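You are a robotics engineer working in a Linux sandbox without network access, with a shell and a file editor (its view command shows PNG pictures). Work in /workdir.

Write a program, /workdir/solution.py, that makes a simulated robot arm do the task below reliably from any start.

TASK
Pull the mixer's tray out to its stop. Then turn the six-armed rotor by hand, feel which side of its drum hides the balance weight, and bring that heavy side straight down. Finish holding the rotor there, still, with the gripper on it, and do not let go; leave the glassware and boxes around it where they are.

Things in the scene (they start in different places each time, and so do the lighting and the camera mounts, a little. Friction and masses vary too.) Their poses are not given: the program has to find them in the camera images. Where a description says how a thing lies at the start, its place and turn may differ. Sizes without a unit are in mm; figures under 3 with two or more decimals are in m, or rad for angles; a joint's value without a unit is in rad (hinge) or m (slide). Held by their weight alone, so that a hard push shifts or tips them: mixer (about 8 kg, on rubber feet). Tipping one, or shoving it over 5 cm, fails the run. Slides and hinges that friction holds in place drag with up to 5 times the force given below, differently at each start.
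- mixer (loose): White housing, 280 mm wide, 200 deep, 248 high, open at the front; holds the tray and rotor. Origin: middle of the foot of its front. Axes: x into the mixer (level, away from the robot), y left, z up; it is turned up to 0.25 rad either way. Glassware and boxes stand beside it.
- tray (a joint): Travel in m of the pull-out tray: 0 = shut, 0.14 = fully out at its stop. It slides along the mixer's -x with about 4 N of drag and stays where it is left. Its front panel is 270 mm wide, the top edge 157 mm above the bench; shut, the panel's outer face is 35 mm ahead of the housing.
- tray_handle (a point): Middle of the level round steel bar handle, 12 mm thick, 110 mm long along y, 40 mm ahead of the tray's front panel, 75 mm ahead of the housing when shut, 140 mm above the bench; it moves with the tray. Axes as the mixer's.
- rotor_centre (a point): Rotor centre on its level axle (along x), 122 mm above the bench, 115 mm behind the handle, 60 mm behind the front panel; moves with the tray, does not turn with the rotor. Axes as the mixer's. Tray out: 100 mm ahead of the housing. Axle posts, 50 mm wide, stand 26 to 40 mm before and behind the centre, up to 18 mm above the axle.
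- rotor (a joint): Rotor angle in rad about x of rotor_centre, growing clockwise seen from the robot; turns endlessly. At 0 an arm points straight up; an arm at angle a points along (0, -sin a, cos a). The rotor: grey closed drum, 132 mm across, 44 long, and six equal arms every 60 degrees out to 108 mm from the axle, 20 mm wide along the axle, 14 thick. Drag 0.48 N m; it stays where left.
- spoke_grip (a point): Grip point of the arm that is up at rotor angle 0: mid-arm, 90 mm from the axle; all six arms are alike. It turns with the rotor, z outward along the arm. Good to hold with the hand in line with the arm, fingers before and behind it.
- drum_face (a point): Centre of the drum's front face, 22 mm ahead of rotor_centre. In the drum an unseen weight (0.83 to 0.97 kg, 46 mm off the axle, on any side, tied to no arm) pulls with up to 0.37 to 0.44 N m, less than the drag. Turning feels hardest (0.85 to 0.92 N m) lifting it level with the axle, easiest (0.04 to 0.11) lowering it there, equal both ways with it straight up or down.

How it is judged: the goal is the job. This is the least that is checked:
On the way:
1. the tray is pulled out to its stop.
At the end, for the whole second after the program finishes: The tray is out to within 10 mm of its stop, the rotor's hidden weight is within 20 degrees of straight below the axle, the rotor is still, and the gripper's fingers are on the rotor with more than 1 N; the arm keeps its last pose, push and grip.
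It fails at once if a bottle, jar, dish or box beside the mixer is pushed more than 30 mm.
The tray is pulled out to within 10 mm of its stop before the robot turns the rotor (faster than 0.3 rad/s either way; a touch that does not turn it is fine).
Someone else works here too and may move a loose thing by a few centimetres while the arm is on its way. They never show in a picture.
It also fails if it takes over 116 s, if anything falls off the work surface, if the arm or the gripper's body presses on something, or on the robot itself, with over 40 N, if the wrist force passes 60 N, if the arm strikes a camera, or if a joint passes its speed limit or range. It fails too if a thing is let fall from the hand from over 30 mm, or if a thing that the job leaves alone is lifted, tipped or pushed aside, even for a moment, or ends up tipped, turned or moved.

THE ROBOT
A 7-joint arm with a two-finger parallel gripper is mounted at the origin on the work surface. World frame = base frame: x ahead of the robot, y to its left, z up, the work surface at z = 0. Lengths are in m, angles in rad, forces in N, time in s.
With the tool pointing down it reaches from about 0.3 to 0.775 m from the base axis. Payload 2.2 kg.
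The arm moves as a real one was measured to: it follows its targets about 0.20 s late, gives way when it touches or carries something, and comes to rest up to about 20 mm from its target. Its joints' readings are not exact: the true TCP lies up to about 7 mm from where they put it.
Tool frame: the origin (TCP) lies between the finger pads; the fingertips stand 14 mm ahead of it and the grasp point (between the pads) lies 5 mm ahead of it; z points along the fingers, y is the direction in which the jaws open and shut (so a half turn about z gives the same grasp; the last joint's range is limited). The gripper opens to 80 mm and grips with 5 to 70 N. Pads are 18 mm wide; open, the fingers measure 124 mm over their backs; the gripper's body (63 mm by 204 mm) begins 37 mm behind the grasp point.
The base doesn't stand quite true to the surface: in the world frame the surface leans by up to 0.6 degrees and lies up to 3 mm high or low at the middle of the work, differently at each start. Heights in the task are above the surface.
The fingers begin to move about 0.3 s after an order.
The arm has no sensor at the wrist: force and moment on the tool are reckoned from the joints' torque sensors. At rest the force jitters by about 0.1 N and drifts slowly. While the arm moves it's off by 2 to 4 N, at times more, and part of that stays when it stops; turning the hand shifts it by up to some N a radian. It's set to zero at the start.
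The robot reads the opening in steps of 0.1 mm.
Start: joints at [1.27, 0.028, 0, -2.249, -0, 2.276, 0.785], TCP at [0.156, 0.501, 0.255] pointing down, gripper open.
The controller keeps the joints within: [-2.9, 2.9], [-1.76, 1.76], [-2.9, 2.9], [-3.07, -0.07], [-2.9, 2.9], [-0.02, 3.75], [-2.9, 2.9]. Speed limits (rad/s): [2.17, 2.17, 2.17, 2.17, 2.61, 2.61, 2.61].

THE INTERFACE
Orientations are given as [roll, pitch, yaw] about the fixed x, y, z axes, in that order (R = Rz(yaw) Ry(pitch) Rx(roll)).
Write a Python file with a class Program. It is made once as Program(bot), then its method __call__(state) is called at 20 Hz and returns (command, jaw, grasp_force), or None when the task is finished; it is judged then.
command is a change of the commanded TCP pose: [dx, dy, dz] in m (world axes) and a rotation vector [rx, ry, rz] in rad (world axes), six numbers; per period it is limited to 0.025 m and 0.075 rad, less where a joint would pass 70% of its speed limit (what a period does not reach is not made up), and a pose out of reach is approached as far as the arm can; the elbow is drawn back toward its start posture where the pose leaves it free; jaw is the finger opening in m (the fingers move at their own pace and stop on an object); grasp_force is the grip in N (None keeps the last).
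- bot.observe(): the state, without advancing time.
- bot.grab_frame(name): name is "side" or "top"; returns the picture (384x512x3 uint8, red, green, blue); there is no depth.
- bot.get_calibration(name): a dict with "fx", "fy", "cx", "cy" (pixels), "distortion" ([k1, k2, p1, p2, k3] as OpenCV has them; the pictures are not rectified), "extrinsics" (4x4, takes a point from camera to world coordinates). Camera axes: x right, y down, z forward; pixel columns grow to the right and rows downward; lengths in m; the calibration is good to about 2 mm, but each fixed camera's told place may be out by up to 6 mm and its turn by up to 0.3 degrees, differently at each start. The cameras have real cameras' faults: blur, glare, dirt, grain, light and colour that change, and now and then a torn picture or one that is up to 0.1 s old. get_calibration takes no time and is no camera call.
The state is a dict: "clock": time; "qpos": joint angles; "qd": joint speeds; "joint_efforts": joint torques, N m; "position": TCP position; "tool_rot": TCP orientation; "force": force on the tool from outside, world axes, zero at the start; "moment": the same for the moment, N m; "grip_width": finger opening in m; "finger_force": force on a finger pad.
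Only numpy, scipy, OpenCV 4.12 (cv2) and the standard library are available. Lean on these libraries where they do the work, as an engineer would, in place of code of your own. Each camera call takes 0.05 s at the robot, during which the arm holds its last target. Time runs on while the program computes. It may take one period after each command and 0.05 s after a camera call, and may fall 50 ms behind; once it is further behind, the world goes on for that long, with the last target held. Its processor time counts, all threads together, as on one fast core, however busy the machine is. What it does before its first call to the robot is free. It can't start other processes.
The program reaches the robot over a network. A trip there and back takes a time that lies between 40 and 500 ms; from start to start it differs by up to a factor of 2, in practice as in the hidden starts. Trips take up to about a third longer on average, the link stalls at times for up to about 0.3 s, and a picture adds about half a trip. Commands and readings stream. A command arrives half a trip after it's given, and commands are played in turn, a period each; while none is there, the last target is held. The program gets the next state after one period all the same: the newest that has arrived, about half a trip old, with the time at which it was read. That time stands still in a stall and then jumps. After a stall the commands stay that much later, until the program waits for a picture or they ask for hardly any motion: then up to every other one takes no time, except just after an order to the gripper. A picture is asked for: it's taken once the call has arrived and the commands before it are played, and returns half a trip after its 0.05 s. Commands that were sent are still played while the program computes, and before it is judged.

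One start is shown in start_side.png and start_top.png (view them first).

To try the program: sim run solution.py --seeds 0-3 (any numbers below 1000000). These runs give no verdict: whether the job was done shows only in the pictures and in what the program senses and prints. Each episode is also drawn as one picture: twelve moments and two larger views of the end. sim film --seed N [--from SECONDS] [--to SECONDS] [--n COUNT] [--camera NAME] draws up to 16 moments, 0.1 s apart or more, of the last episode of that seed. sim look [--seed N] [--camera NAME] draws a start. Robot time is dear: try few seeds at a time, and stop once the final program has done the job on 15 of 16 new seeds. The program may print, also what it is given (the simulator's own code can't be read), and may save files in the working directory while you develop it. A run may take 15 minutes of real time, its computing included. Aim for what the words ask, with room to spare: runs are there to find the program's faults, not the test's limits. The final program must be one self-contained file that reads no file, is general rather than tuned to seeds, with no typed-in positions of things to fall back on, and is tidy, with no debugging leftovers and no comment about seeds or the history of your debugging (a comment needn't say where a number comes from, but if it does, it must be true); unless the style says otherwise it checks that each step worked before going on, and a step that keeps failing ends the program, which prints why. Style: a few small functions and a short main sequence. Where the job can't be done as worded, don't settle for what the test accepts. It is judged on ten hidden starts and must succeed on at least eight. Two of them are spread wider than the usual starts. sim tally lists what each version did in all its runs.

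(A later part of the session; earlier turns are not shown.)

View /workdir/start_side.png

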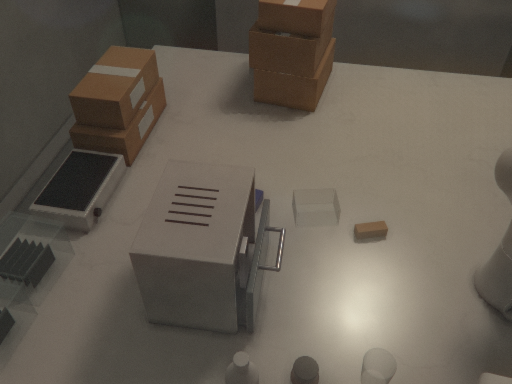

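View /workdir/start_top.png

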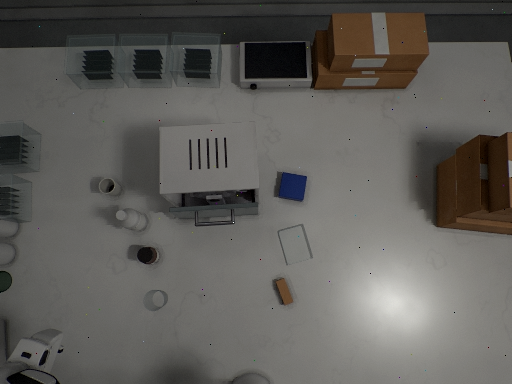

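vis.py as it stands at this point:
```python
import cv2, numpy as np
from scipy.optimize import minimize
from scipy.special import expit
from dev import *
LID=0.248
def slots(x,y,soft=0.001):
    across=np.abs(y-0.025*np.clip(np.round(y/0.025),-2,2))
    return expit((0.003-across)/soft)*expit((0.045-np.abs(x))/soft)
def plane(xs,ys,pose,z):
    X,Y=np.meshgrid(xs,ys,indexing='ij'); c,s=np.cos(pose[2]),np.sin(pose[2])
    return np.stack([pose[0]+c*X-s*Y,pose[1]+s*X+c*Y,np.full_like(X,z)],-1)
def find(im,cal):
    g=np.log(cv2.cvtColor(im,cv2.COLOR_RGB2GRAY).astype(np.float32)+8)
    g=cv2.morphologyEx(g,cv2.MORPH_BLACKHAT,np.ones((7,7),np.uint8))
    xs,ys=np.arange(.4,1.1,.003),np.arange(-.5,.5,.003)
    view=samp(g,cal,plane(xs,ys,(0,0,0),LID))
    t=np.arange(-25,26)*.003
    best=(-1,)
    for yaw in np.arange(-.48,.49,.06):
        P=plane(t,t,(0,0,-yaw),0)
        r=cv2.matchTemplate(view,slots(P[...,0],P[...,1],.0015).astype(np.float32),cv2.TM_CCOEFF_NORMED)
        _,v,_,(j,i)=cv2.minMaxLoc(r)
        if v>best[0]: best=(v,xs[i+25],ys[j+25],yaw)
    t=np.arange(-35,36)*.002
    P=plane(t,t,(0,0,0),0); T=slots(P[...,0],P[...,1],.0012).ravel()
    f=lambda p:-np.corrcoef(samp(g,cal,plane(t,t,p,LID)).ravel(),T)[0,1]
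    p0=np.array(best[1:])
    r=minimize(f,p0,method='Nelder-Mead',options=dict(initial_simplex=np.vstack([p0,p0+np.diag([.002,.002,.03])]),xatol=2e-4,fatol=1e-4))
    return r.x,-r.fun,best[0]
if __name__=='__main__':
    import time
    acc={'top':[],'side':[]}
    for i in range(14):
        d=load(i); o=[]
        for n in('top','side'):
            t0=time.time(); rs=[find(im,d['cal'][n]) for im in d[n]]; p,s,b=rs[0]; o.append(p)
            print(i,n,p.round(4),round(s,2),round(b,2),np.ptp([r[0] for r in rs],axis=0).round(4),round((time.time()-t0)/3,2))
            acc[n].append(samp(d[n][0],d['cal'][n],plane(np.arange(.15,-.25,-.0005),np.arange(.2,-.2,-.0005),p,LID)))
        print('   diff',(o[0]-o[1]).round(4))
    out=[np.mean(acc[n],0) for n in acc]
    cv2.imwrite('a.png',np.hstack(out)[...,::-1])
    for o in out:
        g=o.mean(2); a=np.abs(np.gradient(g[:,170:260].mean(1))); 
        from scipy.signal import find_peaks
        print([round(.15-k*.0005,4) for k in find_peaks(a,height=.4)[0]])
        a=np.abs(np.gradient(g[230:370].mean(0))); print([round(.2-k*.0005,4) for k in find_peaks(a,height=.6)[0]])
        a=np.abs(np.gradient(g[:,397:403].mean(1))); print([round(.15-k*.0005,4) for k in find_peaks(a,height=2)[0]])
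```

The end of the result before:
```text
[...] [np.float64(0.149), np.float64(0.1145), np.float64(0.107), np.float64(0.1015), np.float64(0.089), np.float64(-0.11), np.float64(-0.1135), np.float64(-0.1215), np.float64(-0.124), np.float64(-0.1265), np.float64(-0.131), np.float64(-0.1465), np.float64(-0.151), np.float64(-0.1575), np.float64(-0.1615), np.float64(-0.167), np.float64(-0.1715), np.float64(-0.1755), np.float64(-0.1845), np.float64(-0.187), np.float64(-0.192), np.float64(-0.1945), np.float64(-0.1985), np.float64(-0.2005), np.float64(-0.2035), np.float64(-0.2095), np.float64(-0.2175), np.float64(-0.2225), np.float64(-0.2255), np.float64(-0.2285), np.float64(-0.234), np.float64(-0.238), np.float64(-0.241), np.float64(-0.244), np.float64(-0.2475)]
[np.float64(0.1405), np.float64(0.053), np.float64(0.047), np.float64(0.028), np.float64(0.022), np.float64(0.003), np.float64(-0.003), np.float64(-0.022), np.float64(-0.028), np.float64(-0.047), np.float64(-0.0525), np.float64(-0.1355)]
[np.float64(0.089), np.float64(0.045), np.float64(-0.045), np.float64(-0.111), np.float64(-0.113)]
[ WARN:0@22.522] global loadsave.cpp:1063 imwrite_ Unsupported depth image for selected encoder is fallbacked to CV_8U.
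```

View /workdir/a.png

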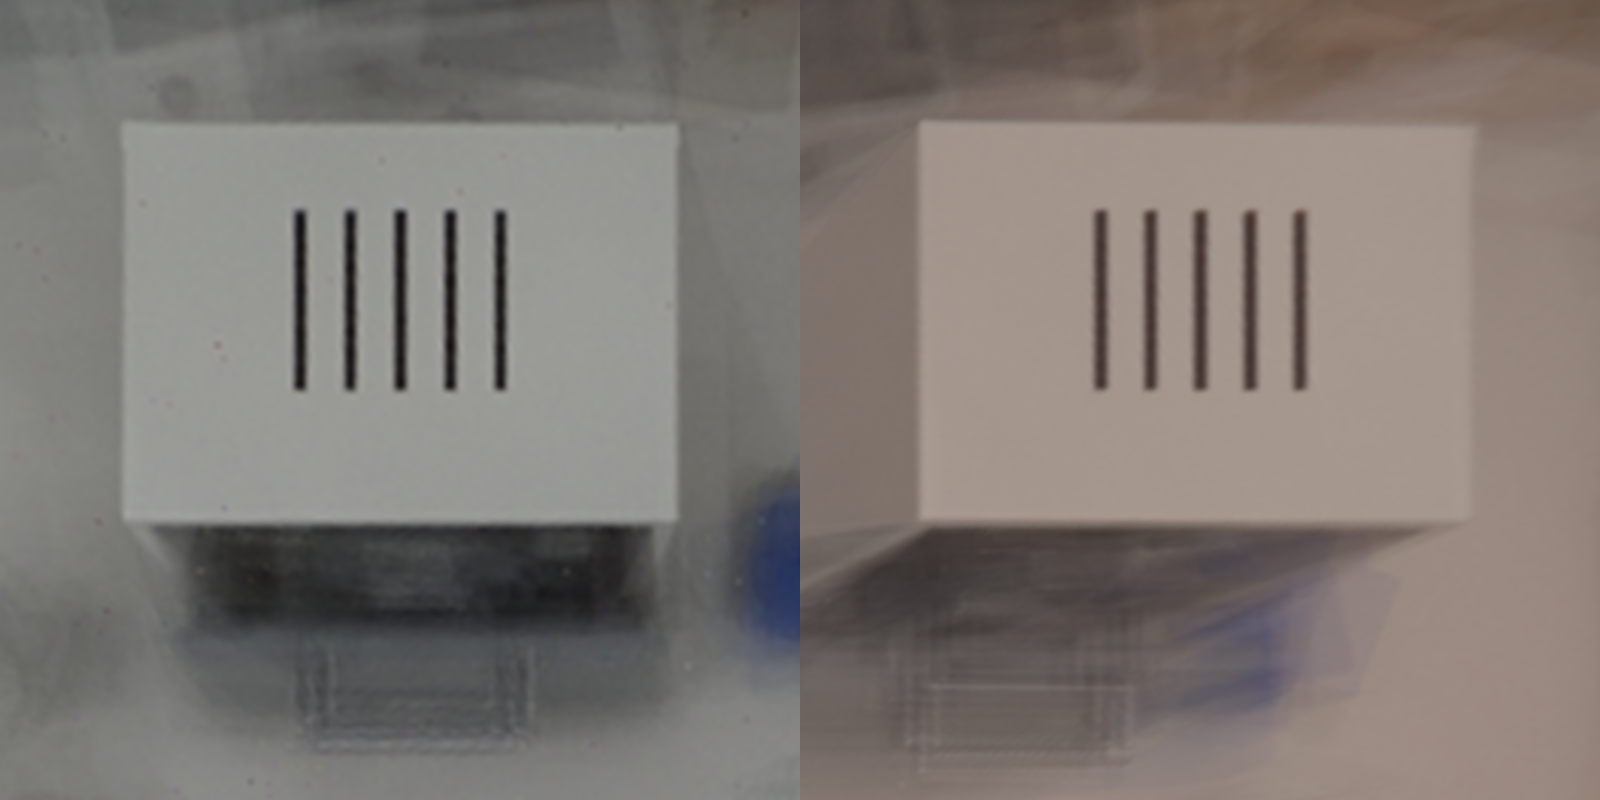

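```bash
cd /workdir; cat > exp1.py <<'E'
import numpy as np, pickle, time
from scipy.spatial.transform import Rotation as R
class Program:
    def __init__(s,bot):
        s.bot=bot; s.g=s.run(); s.log=[]; s.tag='';s.p=None
    def __call__(s,st):
        s.st=st
        if s.p is None: s.p=st['position'].copy(); s.r=R.from_euler('xyz',st['tool_rot'])
        c=next(s.g,None)
        s.log.append(dict(st,cmd=s.p.copy(),rc=s.r.as_rotvec(),tag=s.tag))
        if c is None:
            pickle.dump(s.log,open('data/e1_%d.pkl'%int(time.time()*1000),'wb')); return None
        return c,0.0,20
    def mv(s,p,T,r=None,wait=0,tag=''):
        s.tag=tag
        n=int(T*20); d=np.array(p)-s.p; w=(r*s.r.inv()).as_rotvec() if r is not None else np.zeros(3)
        u=np.diff(0.5-0.5*np.cos(np.linspace(0,np.pi,n+1)))
        for a in u:
            s.p=s.p+a*d; s.r=R.from_rotvec(a*w)*s.r
            yield np.r_[a*d,a*w]
        for i in range(int(wait*20)): yield np.zeros(6)
    def run(s):
        yield from s.mv([.42,.3,.35],2,R.from_euler('xyz',[np.pi,0,.6]))
        yield from s.mv([.5,.08,.3],2,R.from_euler('xyz',[np.pi,0,0]),1.5,'go')
        for k in range(4):
            yield from s.mv([.5,.08,.26],.7,wait=.5,tag='down')
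            yield from s.mv([.5,-.035,.26],2,wait=.7,tag='push')
            yield from s.mv([.5,-.035,.3],.6,tag='up')
            yield from s.mv([.5,.08,.3],1,tag='back')
        for k in range(5): yield from s.mv(s.p+[.004,0,0],.2,wait=.6,tag='x')
        for k in range(5): yield from s.mv(s.p+[0,0,-.004],.2,wait=.6,tag='z')
E
sim run exp1.py --seeds 0-1; cat > plot.py <<'E'
import cv2,numpy as np
COL=[(0,0,220),(0,150,0),(220,0,0),(0,150,200),(180,0,180),(150,150,0),(0,0,0),(120,120,120),(80,80,255),(255,120,120)]
def panel(series,title='',W=1800,H=260,marks=()):
    im=np.full((H,W,3),255,np.uint8)
    xs=np.concatenate([s[0] for s in series]); ys=np.concatenate([s[1] for s in series])
    x0,x1,y0,y1=xs.min(),xs.max(),ys.min(),ys.max(); y1+=1e-9
    fx=lambda x:60+(x-x0)/(x1-x0)*(W-70); fy=lambda y:H-20-(y-y0)/(y1-y0)*(H-35)
    def ticks(a,b,n):
        st=10**np.floor(np.log10((b-a)/n)); st*=[m for m in(1,2,5,10) if (b-a)/(st*m)<=n][0]
        return np.arange(np.ceil(a/st)*st,b,st)
    for y in ticks(y0,y1,8): cv2.line(im,(60,int(fy(y))),(W,int(fy(y))),(225,)*3); cv2.putText(im,'%.4g'%round(y,6),(2,int(fy(y))+4),0,.4,(0,0,0))
    for x in ticks(x0,x1,W//70): cv2.line(im,(int(fx(x)),0),(int(fx(x)),H-20),(225,)*3); cv2.putText(im,'%.4g'%round(x,6),(int(fx(x))-8,H-5),0,.4,(0,0,0))
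    for k,(x,y) in enumerate(series): cv2.polylines(im,[np.c_[fx(np.array(x)),fy(np.array(y))].astype(np.int32)],False,COL[k%10],1,cv2.LINE_AA)
    cv2.putText(im,title,(70,14),0,.5,(0,0,0))
    return im
E
python3 - <<'E'
import pickle,glob
from plot import *
from scipy.spatial.transform import Rotation as R
o=[]
for f in sorted(glob.glob('data/e1*')):
    L=pickle.load(open(f,'rb')); A=lambda k:np.array([l[k] for l in L]); t=A('clock')
    e=(A('position')-A('cmd'))*1e3
    m=t>4
    o.append(panel([(t[m],1e3*(A(k)[m,i]-[.5,0,.3][i])) for k in('position','cmd') for i in range(3)],'pos,cmd',H=300))
    o.append(panel([(t,A('force')[:,i]) for i in range(3)],'F'))
    er=(R.from_euler('xyz',A('tool_rot'))*R.from_rotvec(A('rc')).inv()).as_rotvec()
    o.append(panel([(t[m],er[m,i]) for i in range(3)],'rot err',H=150))
cv2.imwrite('a.png',np.vstack(o))
E
```

View /workdir/a.png

```text
seed 0: ran (36.9 s)
  peaks (forces smoothed over 0.04 s; joint_speed as a share of its limit): {'wrist_N': 0.81, 'joint_speed': 0.15}
seed 1: ran (36.96 s)
  peaks (forces smoothed over 0.04 s; joint_speed as a share of its limit): {'wrist_N': 0.84, 'joint_speed': 0.15}
seed 0 drawn, picture: /workdir/pics/film_16_0.png
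seed 1 drawn, picture: /workdir/pics/film_16_1.png
2 run
```

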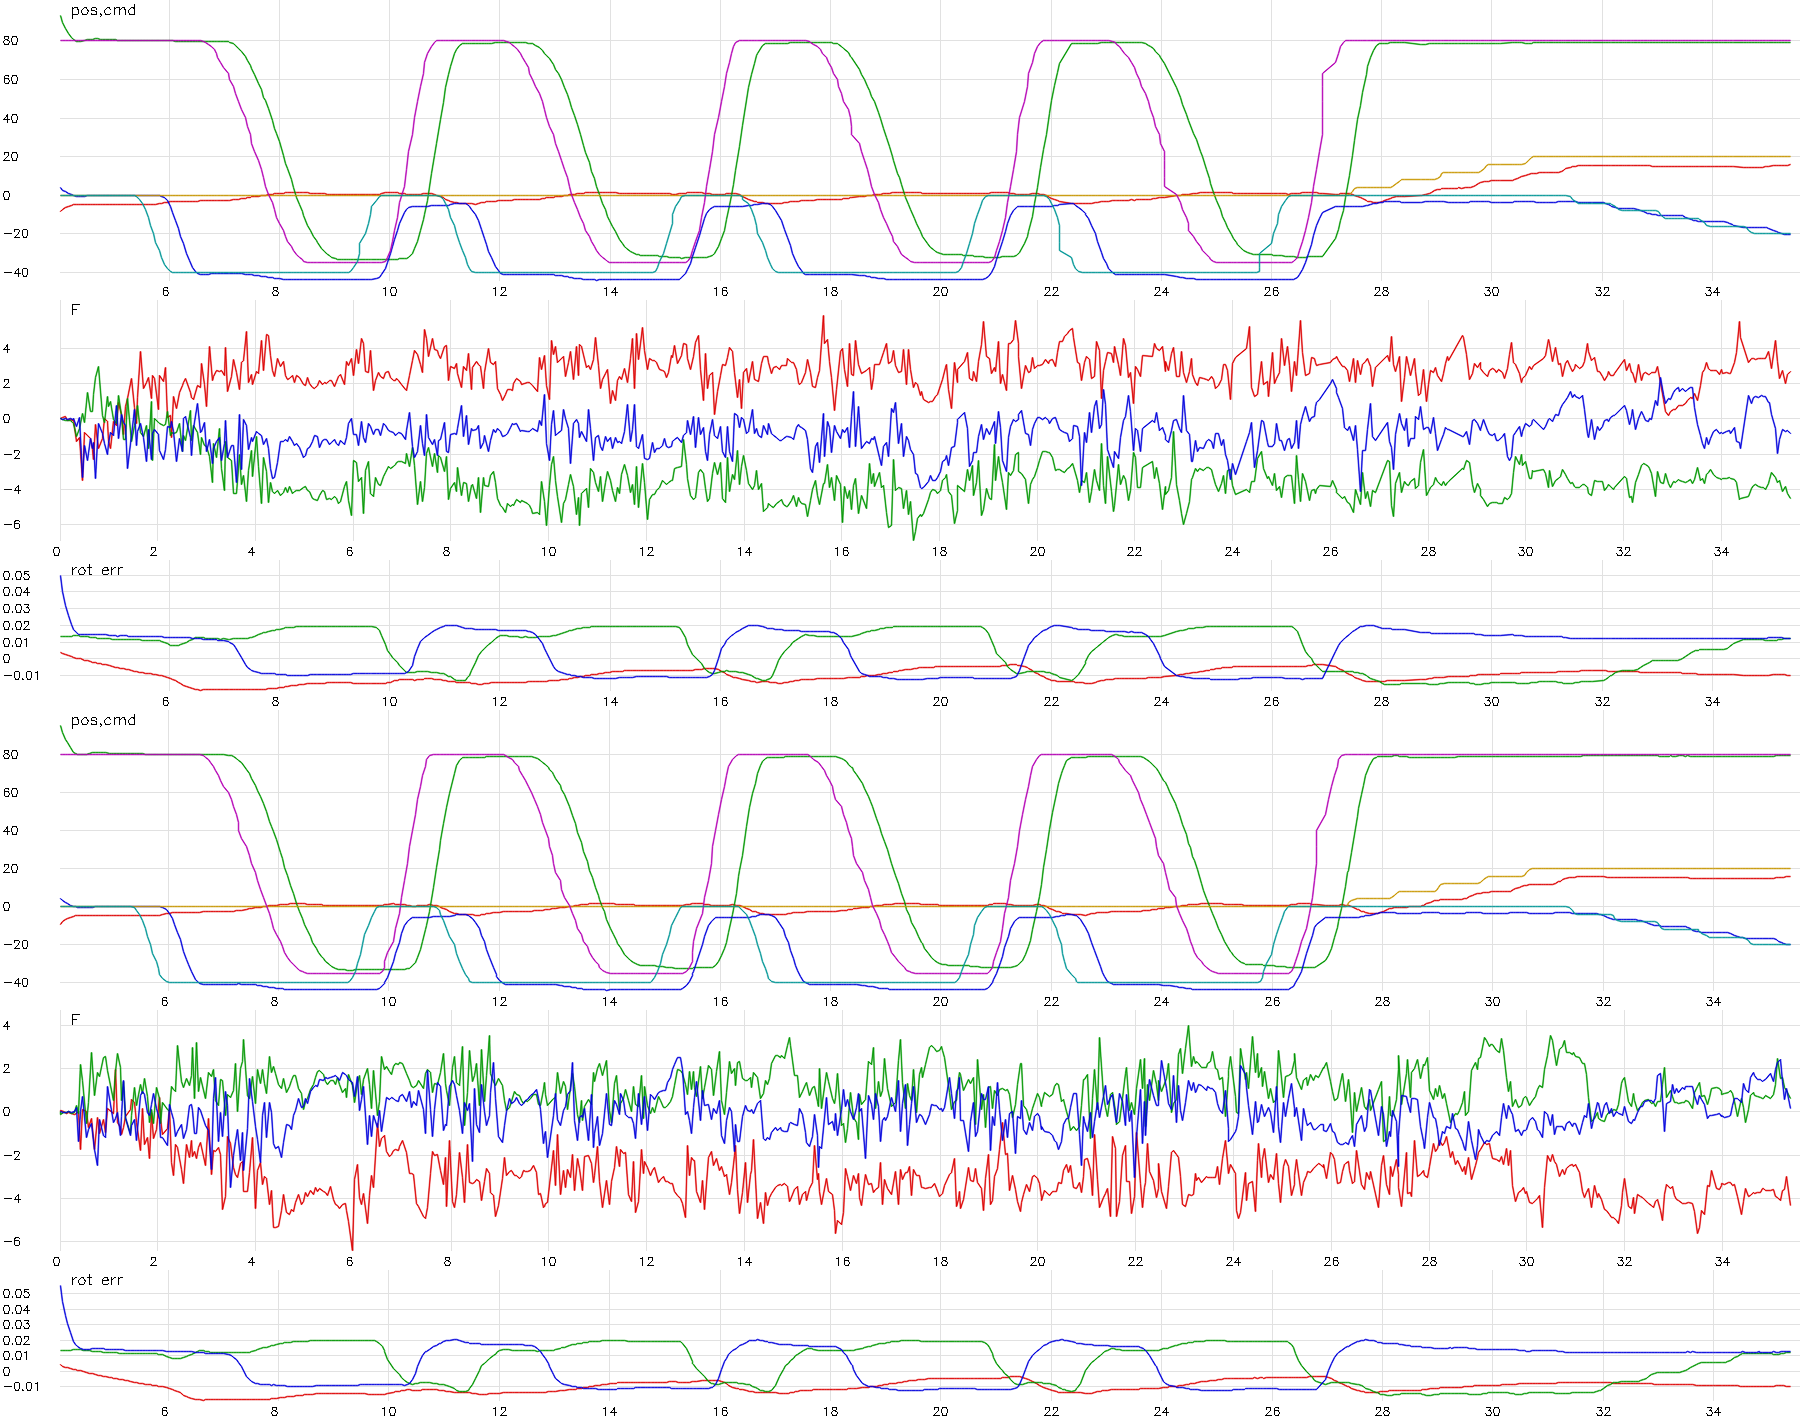

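```bash
cd /workdir; python3 - <<'E'
import pickle,glob,numpy as np
from scipy.ndimage import label
for f in sorted(glob.glob('data/e1*')):
    L=pickle.load(open(f,'rb')); A=lambda k:np.array([l[k] for l in L]); t=A('clock');p=A('position')
    lab,n=label((A('tag')=='push')&(p[:,1]<.07)&(p[:,1]>-.025))
    for k in range(1,n+1): print((lab==k).sum(),A('force')[lab==k].mean(0).round(2),A('force')[lab==k].std(0).round(2),A('moment')[lab==k].mean(0).round(2),A('moment')[lab==k].std(0).round(2))
    print(A('grip_width')[:40].round(3), A('finger_force')[-1],A('qpos')[-1])
E
```

View /workdir/pics/film_16_0.png

```text
26 [ 3.24 -3.36 -0.94] [0.87 0.95 0.69] [-0.61 -0.59 -0.17] [0.16 0.15 0.04]
26 [ 2.64 -3.43 -0.8 ] [1.1  0.85 0.85] [-0.62 -0.49 -0.15] [0.17 0.18 0.05]
25 [ 3.34 -3.39 -0.85] [1.08 1.04 0.99] [-0.62 -0.61 -0.18] [0.2  0.19 0.05]
27 [ 2.88 -3.51 -1.56] [1.07 0.76 0.97] [-0.67 -0.52 -0.16] [0.16 0.18 0.06]
[0.081 0.081 0.081 0.081 0.081 0.081 0.081 0.081 0.081 0.081 0.08  0.077
 0.074 0.068 0.063 0.058 0.056 0.053 0.047 0.038 0.033 0.028 0.025 0.021
 0.016 0.009 0.006 0.001 0.001 0.    0.    0.    0.    0.    0.    0.
 0.    0.    0.    0.   ] 0.0 [ 0.13185029 -0.00988339  0.02278321 -2.22121891 -0.00925831  2.19789218
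  0.93308962]
25 [-3.05  1.54  0.16] [0.94 0.89 1.02] [0.05 0.03 0.05] [0.03 0.08 0.07]
25 [-2.95  1.52 -0.16] [0.91 0.69 0.77] [0.05 0.06 0.05] [0.03 0.06 0.06]
26 [-3.19  0.88 -0.34] [0.98 0.78 0.89] [0.03 0.08 0.  ] [0.03 0.08 0.06]
26 [-3.16  1.59  0.1 ] [0.94 0.92 0.87] [0.04 0.04 0.05] [0.03 0.07 0.08]
[0.081 0.081 0.081 0.081 0.081 0.081 0.081 0.081 0.081 0.081 0.081 0.081
 0.079 0.073 0.068 0.068 0.063 0.056 0.052 0.047 0.039 0.035 0.035 0.03
 0.018 0.015 0.01  0.004 0.002 0.001 0.    0.    0.    0.    0.    0.
 0.    0.    0.    0.   ] 0.0 [ 0.13173697 -0.0103495   0.02295118 -2.2211938  -0.00917592  2.19755487
  0.93314876]
```

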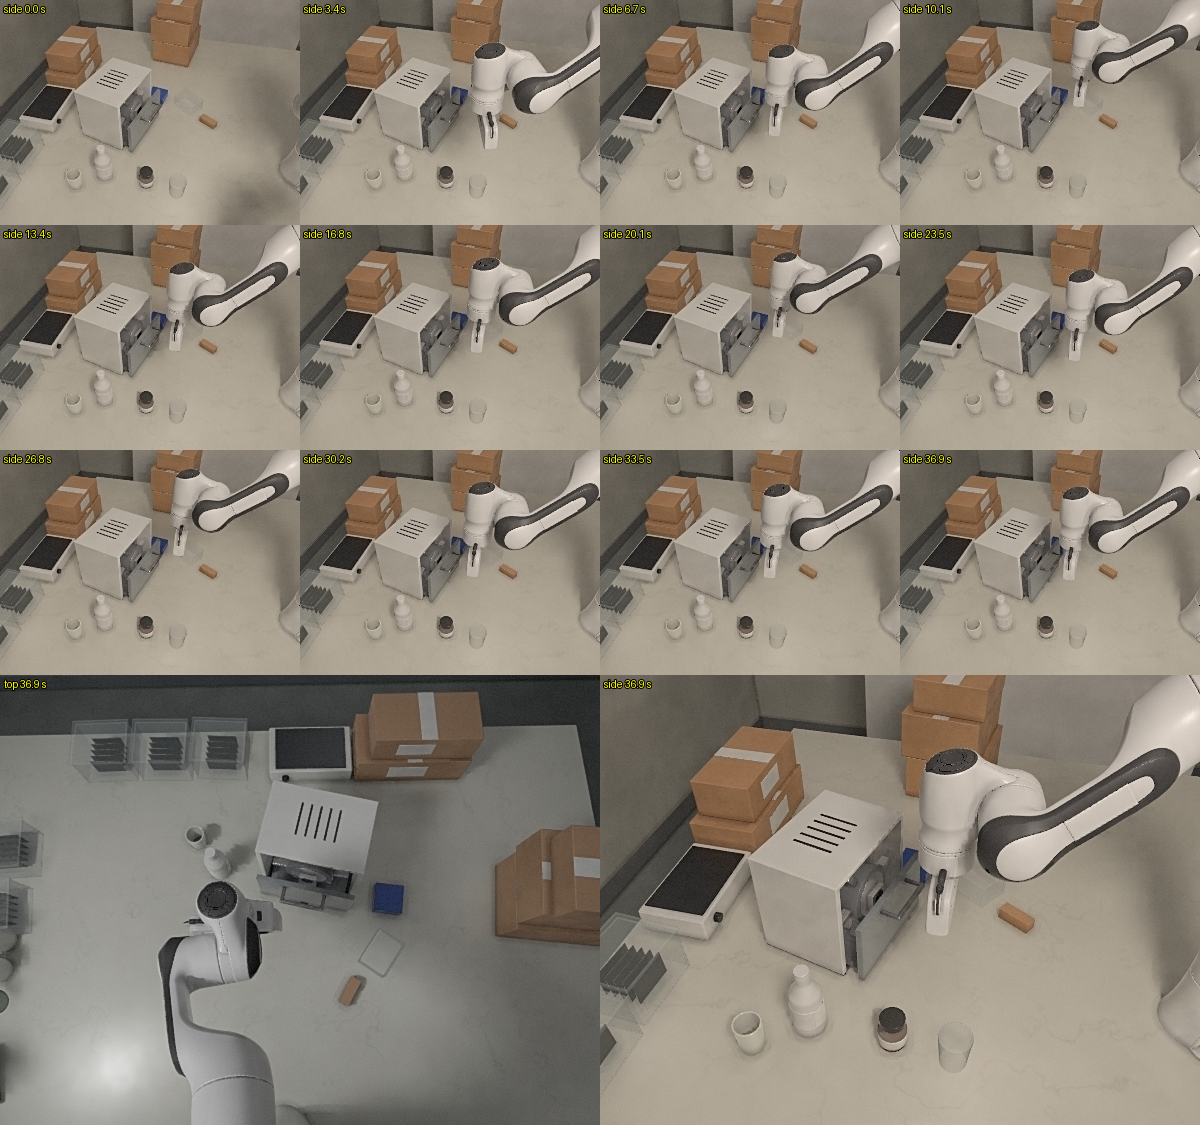

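```bash
cd /workdir; cat > solution.py <<'E'
"""Pull out the mixer's tray, feel for the rotor's hidden weight and hold it straight down.

The mixer is found by the vent slots in its lid, and its handle by touch. The shut fingers hook
the tray out and then push one rotor arm after another over the top, always with the same stroke.
The force estimate's bias is thus the same each time, and what changes is the weight's pull.

Positions are those of the fingertips, in the mixer's frame. Steps that move the arm are
generators which yield one command per period.
"""
import cv2
import numpy as np
from scipy.optimize import minimize
from scipy.spatial.transform import Rotation
from scipy.special import expit

PERIOD = 0.05
X, Y, Z = np.eye(3)

# Mixer
LID_HEIGHT = 0.248
VENT_DEPTH = 0.111              # middle of the vents, behind the housing's front
HANDLE = np.array([-0.075, 0.0, 0.140])
BAR_RADIUS = 0.006
HANDLE_GAP = 0.040              # from the bar's middle to the front panel
TRAVEL = 0.140
AXLE = np.array([-0.100, 0.0, 0.122])   # with the tray out
ARM_LENGTH = 0.108
ARM_THICKNESS = 0.014
ARM_PITCH = np.pi / 3

# Hand
TIP_AHEAD = 0.014               # fingertips ahead of the TCP
TIP_HALF_WIDTH = 0.009
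TIP_THICKNESS = 0.009
HOOK_TILT = 0.2                 # leans the wrist away from the lid

# Strokes, relative to the axle
STROKE_HEIGHT = 0.080
CLEAR_HEIGHT = 0.128
STROKE_START = 0.088
STROKE_END = -0.032


class Failure(Exception):
    """A step did not work."""


# ---------------------------------------------------------------- seeing

def lid_view(image, calibration, pose, xs, ys):
    """Resample a picture on the grid xs by ys, laid at pose (x, y, yaw) at the lid's height."""
    grid = np.stack(np.meshgrid(xs, ys, [LID_HEIGHT], indexing="ij"), -1).reshape(-1, 3)
    world = Rotation.from_euler("z", pose[2]).apply(grid) + [pose[0], pose[1], 0]
    to_camera = np.linalg.inv(calibration["extrinsics"])
    matrix = np.array([[calibration["fx"], 0, calibration["cx"]],
                       [0, calibration["fy"], calibration["cy"]], [0, 0, 1]])
    pixels, _ = cv2.projectPoints(world, cv2.Rodrigues(to_camera[:3, :3])[0], to_camera[:3, 3],
                                  matrix, np.asarray(calibration["distortion"], float))
    return cv2.remap(image, np.float32(pixels).reshape(len(xs), len(ys), 2), None, cv2.INTER_CUBIC)


def vent_pattern(ticks, yaw):
    """Five slots of 90 by 6 mm, 25 mm apart, drawn on a square grid."""
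    u, v = np.meshgrid(ticks, ticks, indexing="ij")
    along, across = u * np.cos(yaw) + v * np.sin(yaw), v * np.cos(yaw) - u * np.sin(yaw)
    off_slot = np.abs(across - 0.025 * np.clip(np.round(across / 0.025), -2, 2))
    return np.float32(expit((0.003 - off_slot) / 0.0013) * expit((0.045 - np.abs(along)) / 0.0013))


def find_vents(image, calibration):
    """Pose (x, y, yaw) of the vents in one picture, or None if they are not clearly seen."""
    grey = np.log(np.float32(cv2.cvtColor(image, cv2.COLOR_RGB2GRAY)) + 8)
    dark_lines = cv2.morphologyEx(grey, cv2.MORPH_BLACKHAT, np.ones((7, 7), np.uint8))
    xs, ys = np.arange(0.4, 1.1, 0.003), np.arange(-0.5, 0.5, 0.003)
    view = lid_view(dark_lines, calibration, (0, 0, 0), xs, ys)
    half = 24
    ticks = 0.003 * np.arange(-half, half + 1)
    matches = []
    for yaw in np.linspace(-0.48, 0.48, 17):
        scores = cv2.matchTemplate(view, vent_pattern(ticks, yaw), cv2.TM_CCOEFF_NORMED)
        _, score, _, (column, row) = cv2.minMaxLoc(scores)
        matches.append((score, xs[row + half], ys[column + half], yaw))
    guess = np.array(max(matches)[1:])
    ticks = 0.002 * np.arange(-32, 33)
    pattern = vent_pattern(ticks, 0).ravel()

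    def mismatch(pose):
        return -np.corrcoef(lid_view(dark_lines, calibration, pose, ticks, ticks).ravel(), pattern)[0, 1]

    simplex = np.vstack([guess, guess + np.diag([0.002, 0.002, 0.03])])
    fit = minimize(mismatch, guess, method="Nelder-Mead",
                   options={"initial_simplex": simplex, "xatol": 3e-4, "fatol": 1e-3})
    return fit.x if -fit.fun > 0.8 else None


class Mixer:
    """Where the mixer stands: as the cameras see it, plus a correction found by touch."""

    def __init__(self, bot):
        self.bot = bot
        self.correction = np.zeros(3)
        for _ in range(4):
            seen = {name: self.sight(name) for name in ("side", "top")}
            seen = {name: pose for name, pose in seen.items() if pose is not None}
            if len(seen) == 2 and np.ptp(list(seen.values()), axis=0)[:2].max() < 0.03:
                break
        if not seen:
            raise Failure("the mixer's vents are not seen")
        self.vents = np.mean(list(seen.values()), axis=0)
        self.camera_error = {name: pose - self.vents for name, pose in seen.items()}

    def sight(self, name):
        return find_vents(self.bot.grab_frame(name), self.bot.get_calibration(name))

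    def has_moved(self):
        """Look again, with the first camera whose view is free, and follow any shift."""
        for name, error in 2 * list(self.camera_error.items()):
            pose = self.sight(name)
            if pose is not None:
                shift = pose - error - self.vents
                print("look", name, shift.round(4))
                moved = np.linalg.norm(shift * [1, 1, 0.15]) > 0.003
                if moved:
                    self.vents = pose - error
                return moved
        return False

    @property
    def axes(self):
        return Rotation.from_euler("z", self.vents[2])

    @property
    def origin(self):
        return np.append(self.vents[:2], 0) + self.axes.apply(self.correction - VENT_DEPTH * X)


# ---------------------------------------------------------------- moving

class Hand:
    """Moves the fingertips in the mixer's frame and keeps track of the commanded pose."""

    def __init__(self, bot, mixer):
        self.bot, self.mixer = bot, mixer
        self.state = bot.observe()
        self.target_rotation = Rotation.from_euler("xyz", self.state["tool_rot"])
        self.target_tcp = np.array(self.state["position"])
        self.jaw = 0.0

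    def tip_of(self, tcp, rotation):
        return self.mixer.axes.inv().apply(tcp + rotation.apply(TIP_AHEAD * Z) - self.mixer.origin)

    @property
    def tip(self):
        return self.tip_of(self.state["position"], Rotation.from_euler("xyz", self.state["tool_rot"]))

    @property
    def target(self):
        return self.tip_of(self.target_tcp, self.target_rotation)

    @property
    def force(self):
        return self.mixer.axes.inv().apply(self.state["force"])

    def attitude(self, tilt=0.0, roll=0.0):
        """Fingers down and jaws along the mixer's y, then tilted inward or rolled like a rotor arm."""
        return self.mixer.axes * Rotation.from_euler("xyx", [np.pi, -tilt, roll])

    def step(self, tip, rotation=None):
        """The command that puts the target at this pose."""
        rotation = self.target_rotation if rotation is None else rotation
        tcp = self.mixer.origin + self.mixer.axes.apply(tip) - rotation.apply(TIP_AHEAD * Z)
        command = np.append(tcp - self.target_tcp, (rotation * self.target_rotation.inv()).as_rotvec())
        self.target_tcp, self.target_rotation = tcp, rotation
        return command

    def move(self, tip, rotation=None, speed=0.15):
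        """Take the target along a straight line, starting and stopping gently."""
        start, start_rotation = self.target, self.target_rotation
        turn = np.zeros(3) if rotation is None else (rotation * start_rotation.inv()).as_rotvec()
        for share in ramp(max(np.linalg.norm(tip - start) / speed, np.linalg.norm(turn) / 0.6)):
            yield self.step(start + share * (tip - start), Rotation.from_rotvec(share * turn) * start_rotation)

    def wait(self, seconds):
        for _ in range(round(seconds / PERIOD)):
            yield np.zeros(6)

    def rest(self):
        """Wait until all commands have been played (a picture returns only then) and the arm is still."""
        self.bot.grab_frame("side")
        yield from self.wait(0.15)
        for _ in range(20):
            if np.abs(self.state["qd"]).max() < 0.02:
                break
            yield from self.wait(PERIOD)

    def place(self, tip, rotation=None, speed=0.15):
        """Move, then shift the target by what the arm fell short."""
        yield from self.move(tip, rotation, speed)
        yield from self.rest()
        yield from self.move(self.target + np.clip(tip - self.tip, -0.02, 0.02))

    def mean_force(self, seconds=0.25):
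        forces = []
        for command in self.wait(seconds):
            yield command
            forces.append(self.force)
        return np.mean(forces, axis=0)

    def probe(self, direction, distance, speed=0.02, limit=6.0):
        """Advance until something resists. Returns where the tips met it and eases off, or None."""
        free = yield from self.mean_force()
        start, loads = self.target, [0.0]
        steps = np.arange(0, distance, speed * PERIOD)
        for advance in np.append(steps, np.full(12, distance)):
            yield self.step(start + advance * direction)
            loads.append((free - self.force) @ direction)
            if min(loads[-2:]) > limit:
                contact = self.tip
                yield from self.move(self.target - direction * ((self.target - contact) @ direction))
                return contact
        return None


def ramp(duration):
    """Shares of a move, one per period, with the speed rising and falling over a quarter second."""
    count = int(duration / PERIOD) + 4
    rates = np.minimum(np.minimum(np.arange(1, count + 1), np.arange(count, 0, -1)), 5)
    return np.cumsum(rates) / rates.sum()


# ---------------------------------------------------------------- the tray

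def touch_handle(hand, mixer):
    """Touch the bar from the front and from above to correct the mixer's x and z."""
    hook = HANDLE - (BAR_RADIUS + TIP_HALF_WIDTH) * X
    for _ in range(3):
        yield from hand.move(hook + [-0.06, 0, 0.07], hand.attitude(HOOK_TILT))
        if mixer.has_moved():
            continue
        yield from hand.place(hook + [-0.02, 0, -0.015])
        if mixer.has_moved():
            continue
        front = yield from hand.probe(X, 0.045)
        if front is None or mixer.has_moved():
            continue
        error = front[0] - hook[0] - (HANDLE[2] - front[2]) * np.tan(HOOK_TILT)
        mixer.correction += error * X
        yield from hand.move(hook + [-0.01, 0, 0.025])
        yield from hand.place(HANDLE + 0.025 * Z)
        top = yield from hand.probe(-Z, 0.04)
        print("touch", front, top)
        if top is not None and not mixer.has_moved():
            mixer.correction += (top[2] - HANDLE[2] - BAR_RADIUS) * Z
            return
    raise Failure("the handle is not felt where it is seen")


def pull_tray(hand):
    gap = HANDLE + (HANDLE_GAP + BAR_RADIUS) / 2 * X
    yield from hand.move(HANDLE + 0.02 * Z)
    yield from hand.place(gap + [-0.004, 0, 0.018])
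    blocked = yield from hand.probe(np.array([0.1, 0, -1]), 0.036, speed=0.03, limit=8)
    print("blocked", blocked, hand.tip, hand.target)
    free = yield from hand.mean_force()
    out = HANDLE[0] - TRAVEL + BAR_RADIUS + TIP_HALF_WIDTH
    yield from hand.move(np.array([out, 0, hand.target[2]]), hand.attitude(), speed=0.06)
    yield from hand.rest()
    print("pulled", hand.tip, hand.target, hand.force - free)
    for _ in range(5):
        yield from hand.move(hand.target - 0.005 * X)
        yield from hand.rest()
        print("pulled", hand.tip[0] - out, hand.target[0] - out, hand.force - free)
        if (hand.force - free)[0] > 25:
            break
    yield from hand.move(np.array([hand.tip[0] + 0.007, 0, hand.target[2]]))
    yield from hand.move(np.array([hand.target[0], 0, AXLE[2] + CLEAR_HEIGHT]))


# ---------------------------------------------------------------- the rotor

def line_up_arms(hand):
    for y in (0.0, 0.04):
        yield from hand.place(AXLE + [0, y, CLEAR_HEIGHT])
        blocked = yield from hand.probe(-Z, CLEAR_HEIGHT - STROKE_HEIGHT, speed=0.03)
        print("dip", blocked, hand.tip - AXLE)
        if blocked is None:
            yield from hand.move(AXLE + [0, STROKE_END, STROKE_HEIGHT], speed=0.06)
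            yield from hand.move(AXLE + [0, STROKE_END, CLEAR_HEIGHT])
            return
        yield from hand.move(AXLE + [0, y, CLEAR_HEIGHT])
    raise Failure("no way down between the rotor's arms")


def stroke(hand, side=1):
    yield from hand.move(AXLE + [0.003, side * STROKE_START, CLEAR_HEIGHT], speed=0.2)
    yield from hand.move(AXLE + [0.003, side * STROKE_START, STROKE_HEIGHT])
    yield from hand.move(AXLE + [-0.005, side * STROKE_END, STROKE_HEIGHT], speed=0.06)
    yield from hand.wait(0.3)
    yield from hand.move(AXLE + [-0.005, side * STROKE_END, CLEAR_HEIGHT])


def main(hand, mixer):
    yield from hand.move(hand.target + 0.06 * Z)
    yield from hand.move(HANDLE + [-0.09, 0, 0.15], hand.attitude(HOOK_TILT), speed=0.25)
    mixer.has_moved()
    yield from touch_handle(hand, mixer)
    yield from pull_tray(hand)
    mixer.has_moved()
    yield from line_up_arms(hand)
    for _ in range(8):
        yield from stroke(hand)
    mixer.has_moved()


class Program:
    def __init__(self, bot):
        self.bot = bot
        self.hand = None
        self.steps = self.run()

    def run(self):
        try:
            mixer = Mixer(self.bot)
            self.hand = Hand(self.bot, mixer)
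            yield from main(self.hand, mixer)
        except Failure as failure:
            print(f"Stopped: {failure}.")

    def __call__(self, state):
        if self.hand:
            self.hand.state = state
        command = next(self.steps, None)
        return None if command is None else (command, self.hand.jaw, 30.0)
E
cat > shim.py <<'E'

import pickle as _pk, time as _tm, builtins as _b
_P=Program
_now=[0]
def print(*a,**k): _b.print('%.1f'%_now[0],*[x.round(4) if isinstance(x,np.ndarray) else x for x in a],**k)
class _Bot:
    def __init__(s,b): s.b=b; s.fr=[]
    def observe(s): return s.b.observe()
    def get_calibration(s,n): return s.b.get_calibration(n)
    def grab_frame(s,n):
        f=s.b.grab_frame(n); s.fr.append((_now[0],n,f)); return f
class Program(_P):
    def __init__(s,bot):
        s.w=_Bot(bot); super().__init__(s.w); s.log=[]
    def __call__(s,st):
        _now[0]=st['clock']
        c=super().__call__(st); h=s.hand
        g=s.steps; names=[]
        while g is not None and hasattr(g,'gi_code'): names.append(g.gi_code.co_name); g=g.gi_yieldfrom
        if h: s.log.append(dict(st,tip=h.tip,target=h.target,f=h.force,tag='/'.join(names[2:])))
        if c is None:
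            for n in('side','top'): s.w.grab_frame(n)
            nm='data/r_%d.pkl'%int(_tm.time()*1e6)
            _pk.dump(dict(log=s.log,fr=s.w.fr,vents=h.mixer.vents,corr=h.mixer.correction,cal={n:s.w.get_calibration(n) for n in('side','top')}),open(nm,'wb')); _b.print(nm)
        return c
E
cat > go.sh <<'E'
cat solution.py $2 shim.py > devrun.py; sim run devrun.py --seeds $1 > out.txt; cat out.txt
python3 - <<'F'
import re,os
for b in re.split(r'(?m)^seed ',open('out.txt').read())[1:]:
    m=re.search(r'data/r_\d+\.pkl',b)
    if m: os.rename(m.group(0),'data/run%s.pkl'%re.match(r'\d+',b).group(0))
F
E
cat > pl.py <<'E'
import pickle,sys
from plot import *
d=pickle.load(open('data/run%s.pkl'%sys.argv[1],'rb')); L=d['log']; A=lambda k:np.array([l[k] for l in L]); t=A('clock')
m=(t>float(sys.argv[2]))&(t<float(sys.argv[3]))
o=[panel([(t[m],1e3*A(k)[m,i]) for k in('tip','target')],'xyz'[i],H=300) for i in range(3)]
o.append(panel([(t[m],A('f')[m,i]) for i in range(3)],'F',H=350))
cv2.imwrite(sys.argv[4] if len(sys.argv)>4 else 'a.png',np.vstack(o))
E
bash go.sh 0; python3 pl.py 0 6 36 a.png;python3 pl.py 0 32 100 b.png
```

View /workdir/a.png

View /workdir/b.png

```text
seed 0: ran (70.74 s, 1.74 s of it while the program computed)
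  peaks (forces smoothed over 0.04 s; joint_speed as a share of its limit): {'wrist_N': 24.83, 'joint_speed': 0.22}
  printed:
    4.3 look side [0.     0.     0.0019]
    5.5 look side [ 0.0001 -0.      0.0009]
    7.7 look side [-0.0001  0.      0.0012]
    10.3 look side [-0.      0.      0.0014]
    14.4 touch [-0.0947  0.002   0.1265] [-7.780e-02 -1.000e-04  1.504e-01]
    14.4 look side [0.0001 0.     0.0021]
    18.6 blocked None [-0.0552 -0.0003  0.1221] [-0.0451 -0.0019  0.1231]
    22.1 pulled [-0.1753  0.0012  0.1185] [-0.2    -0.      0.1231] [12.1087  1.1304 -5.3634]
    23.0 pulled 0.019808234386579693 -0.004999999999999977 [12.9584  0.4433 -4.1629]
    23.7 pulled 0.014288730972747354 -0.009999999999999953 [12.0376 -0.9147 -5.1877]
    24.5 pulled 0.01083830115475548 -0.01499999999999993 [17.7177  0.0436 -7.6463]
    25.2 pulled 0.010736585597748288 -0.019999999999999907 [19.1398  0.3861 -8.2329]
    26.0 pulled 0.010706664117460879 -0.024999999999999883 [21.3583  0.749  -7.6134]
    27.4 look side [-0.0003  0.0001 -0.0009]
    32.2 dip None [0.0014 0.0002 0.0854]
    67.9 look side [-0.0002  0.      0.001 ]
    data/r_1799222436886694.pkl
seed 0 drawn, picture: /workdir/pics/film_17_0.png
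1 run
```

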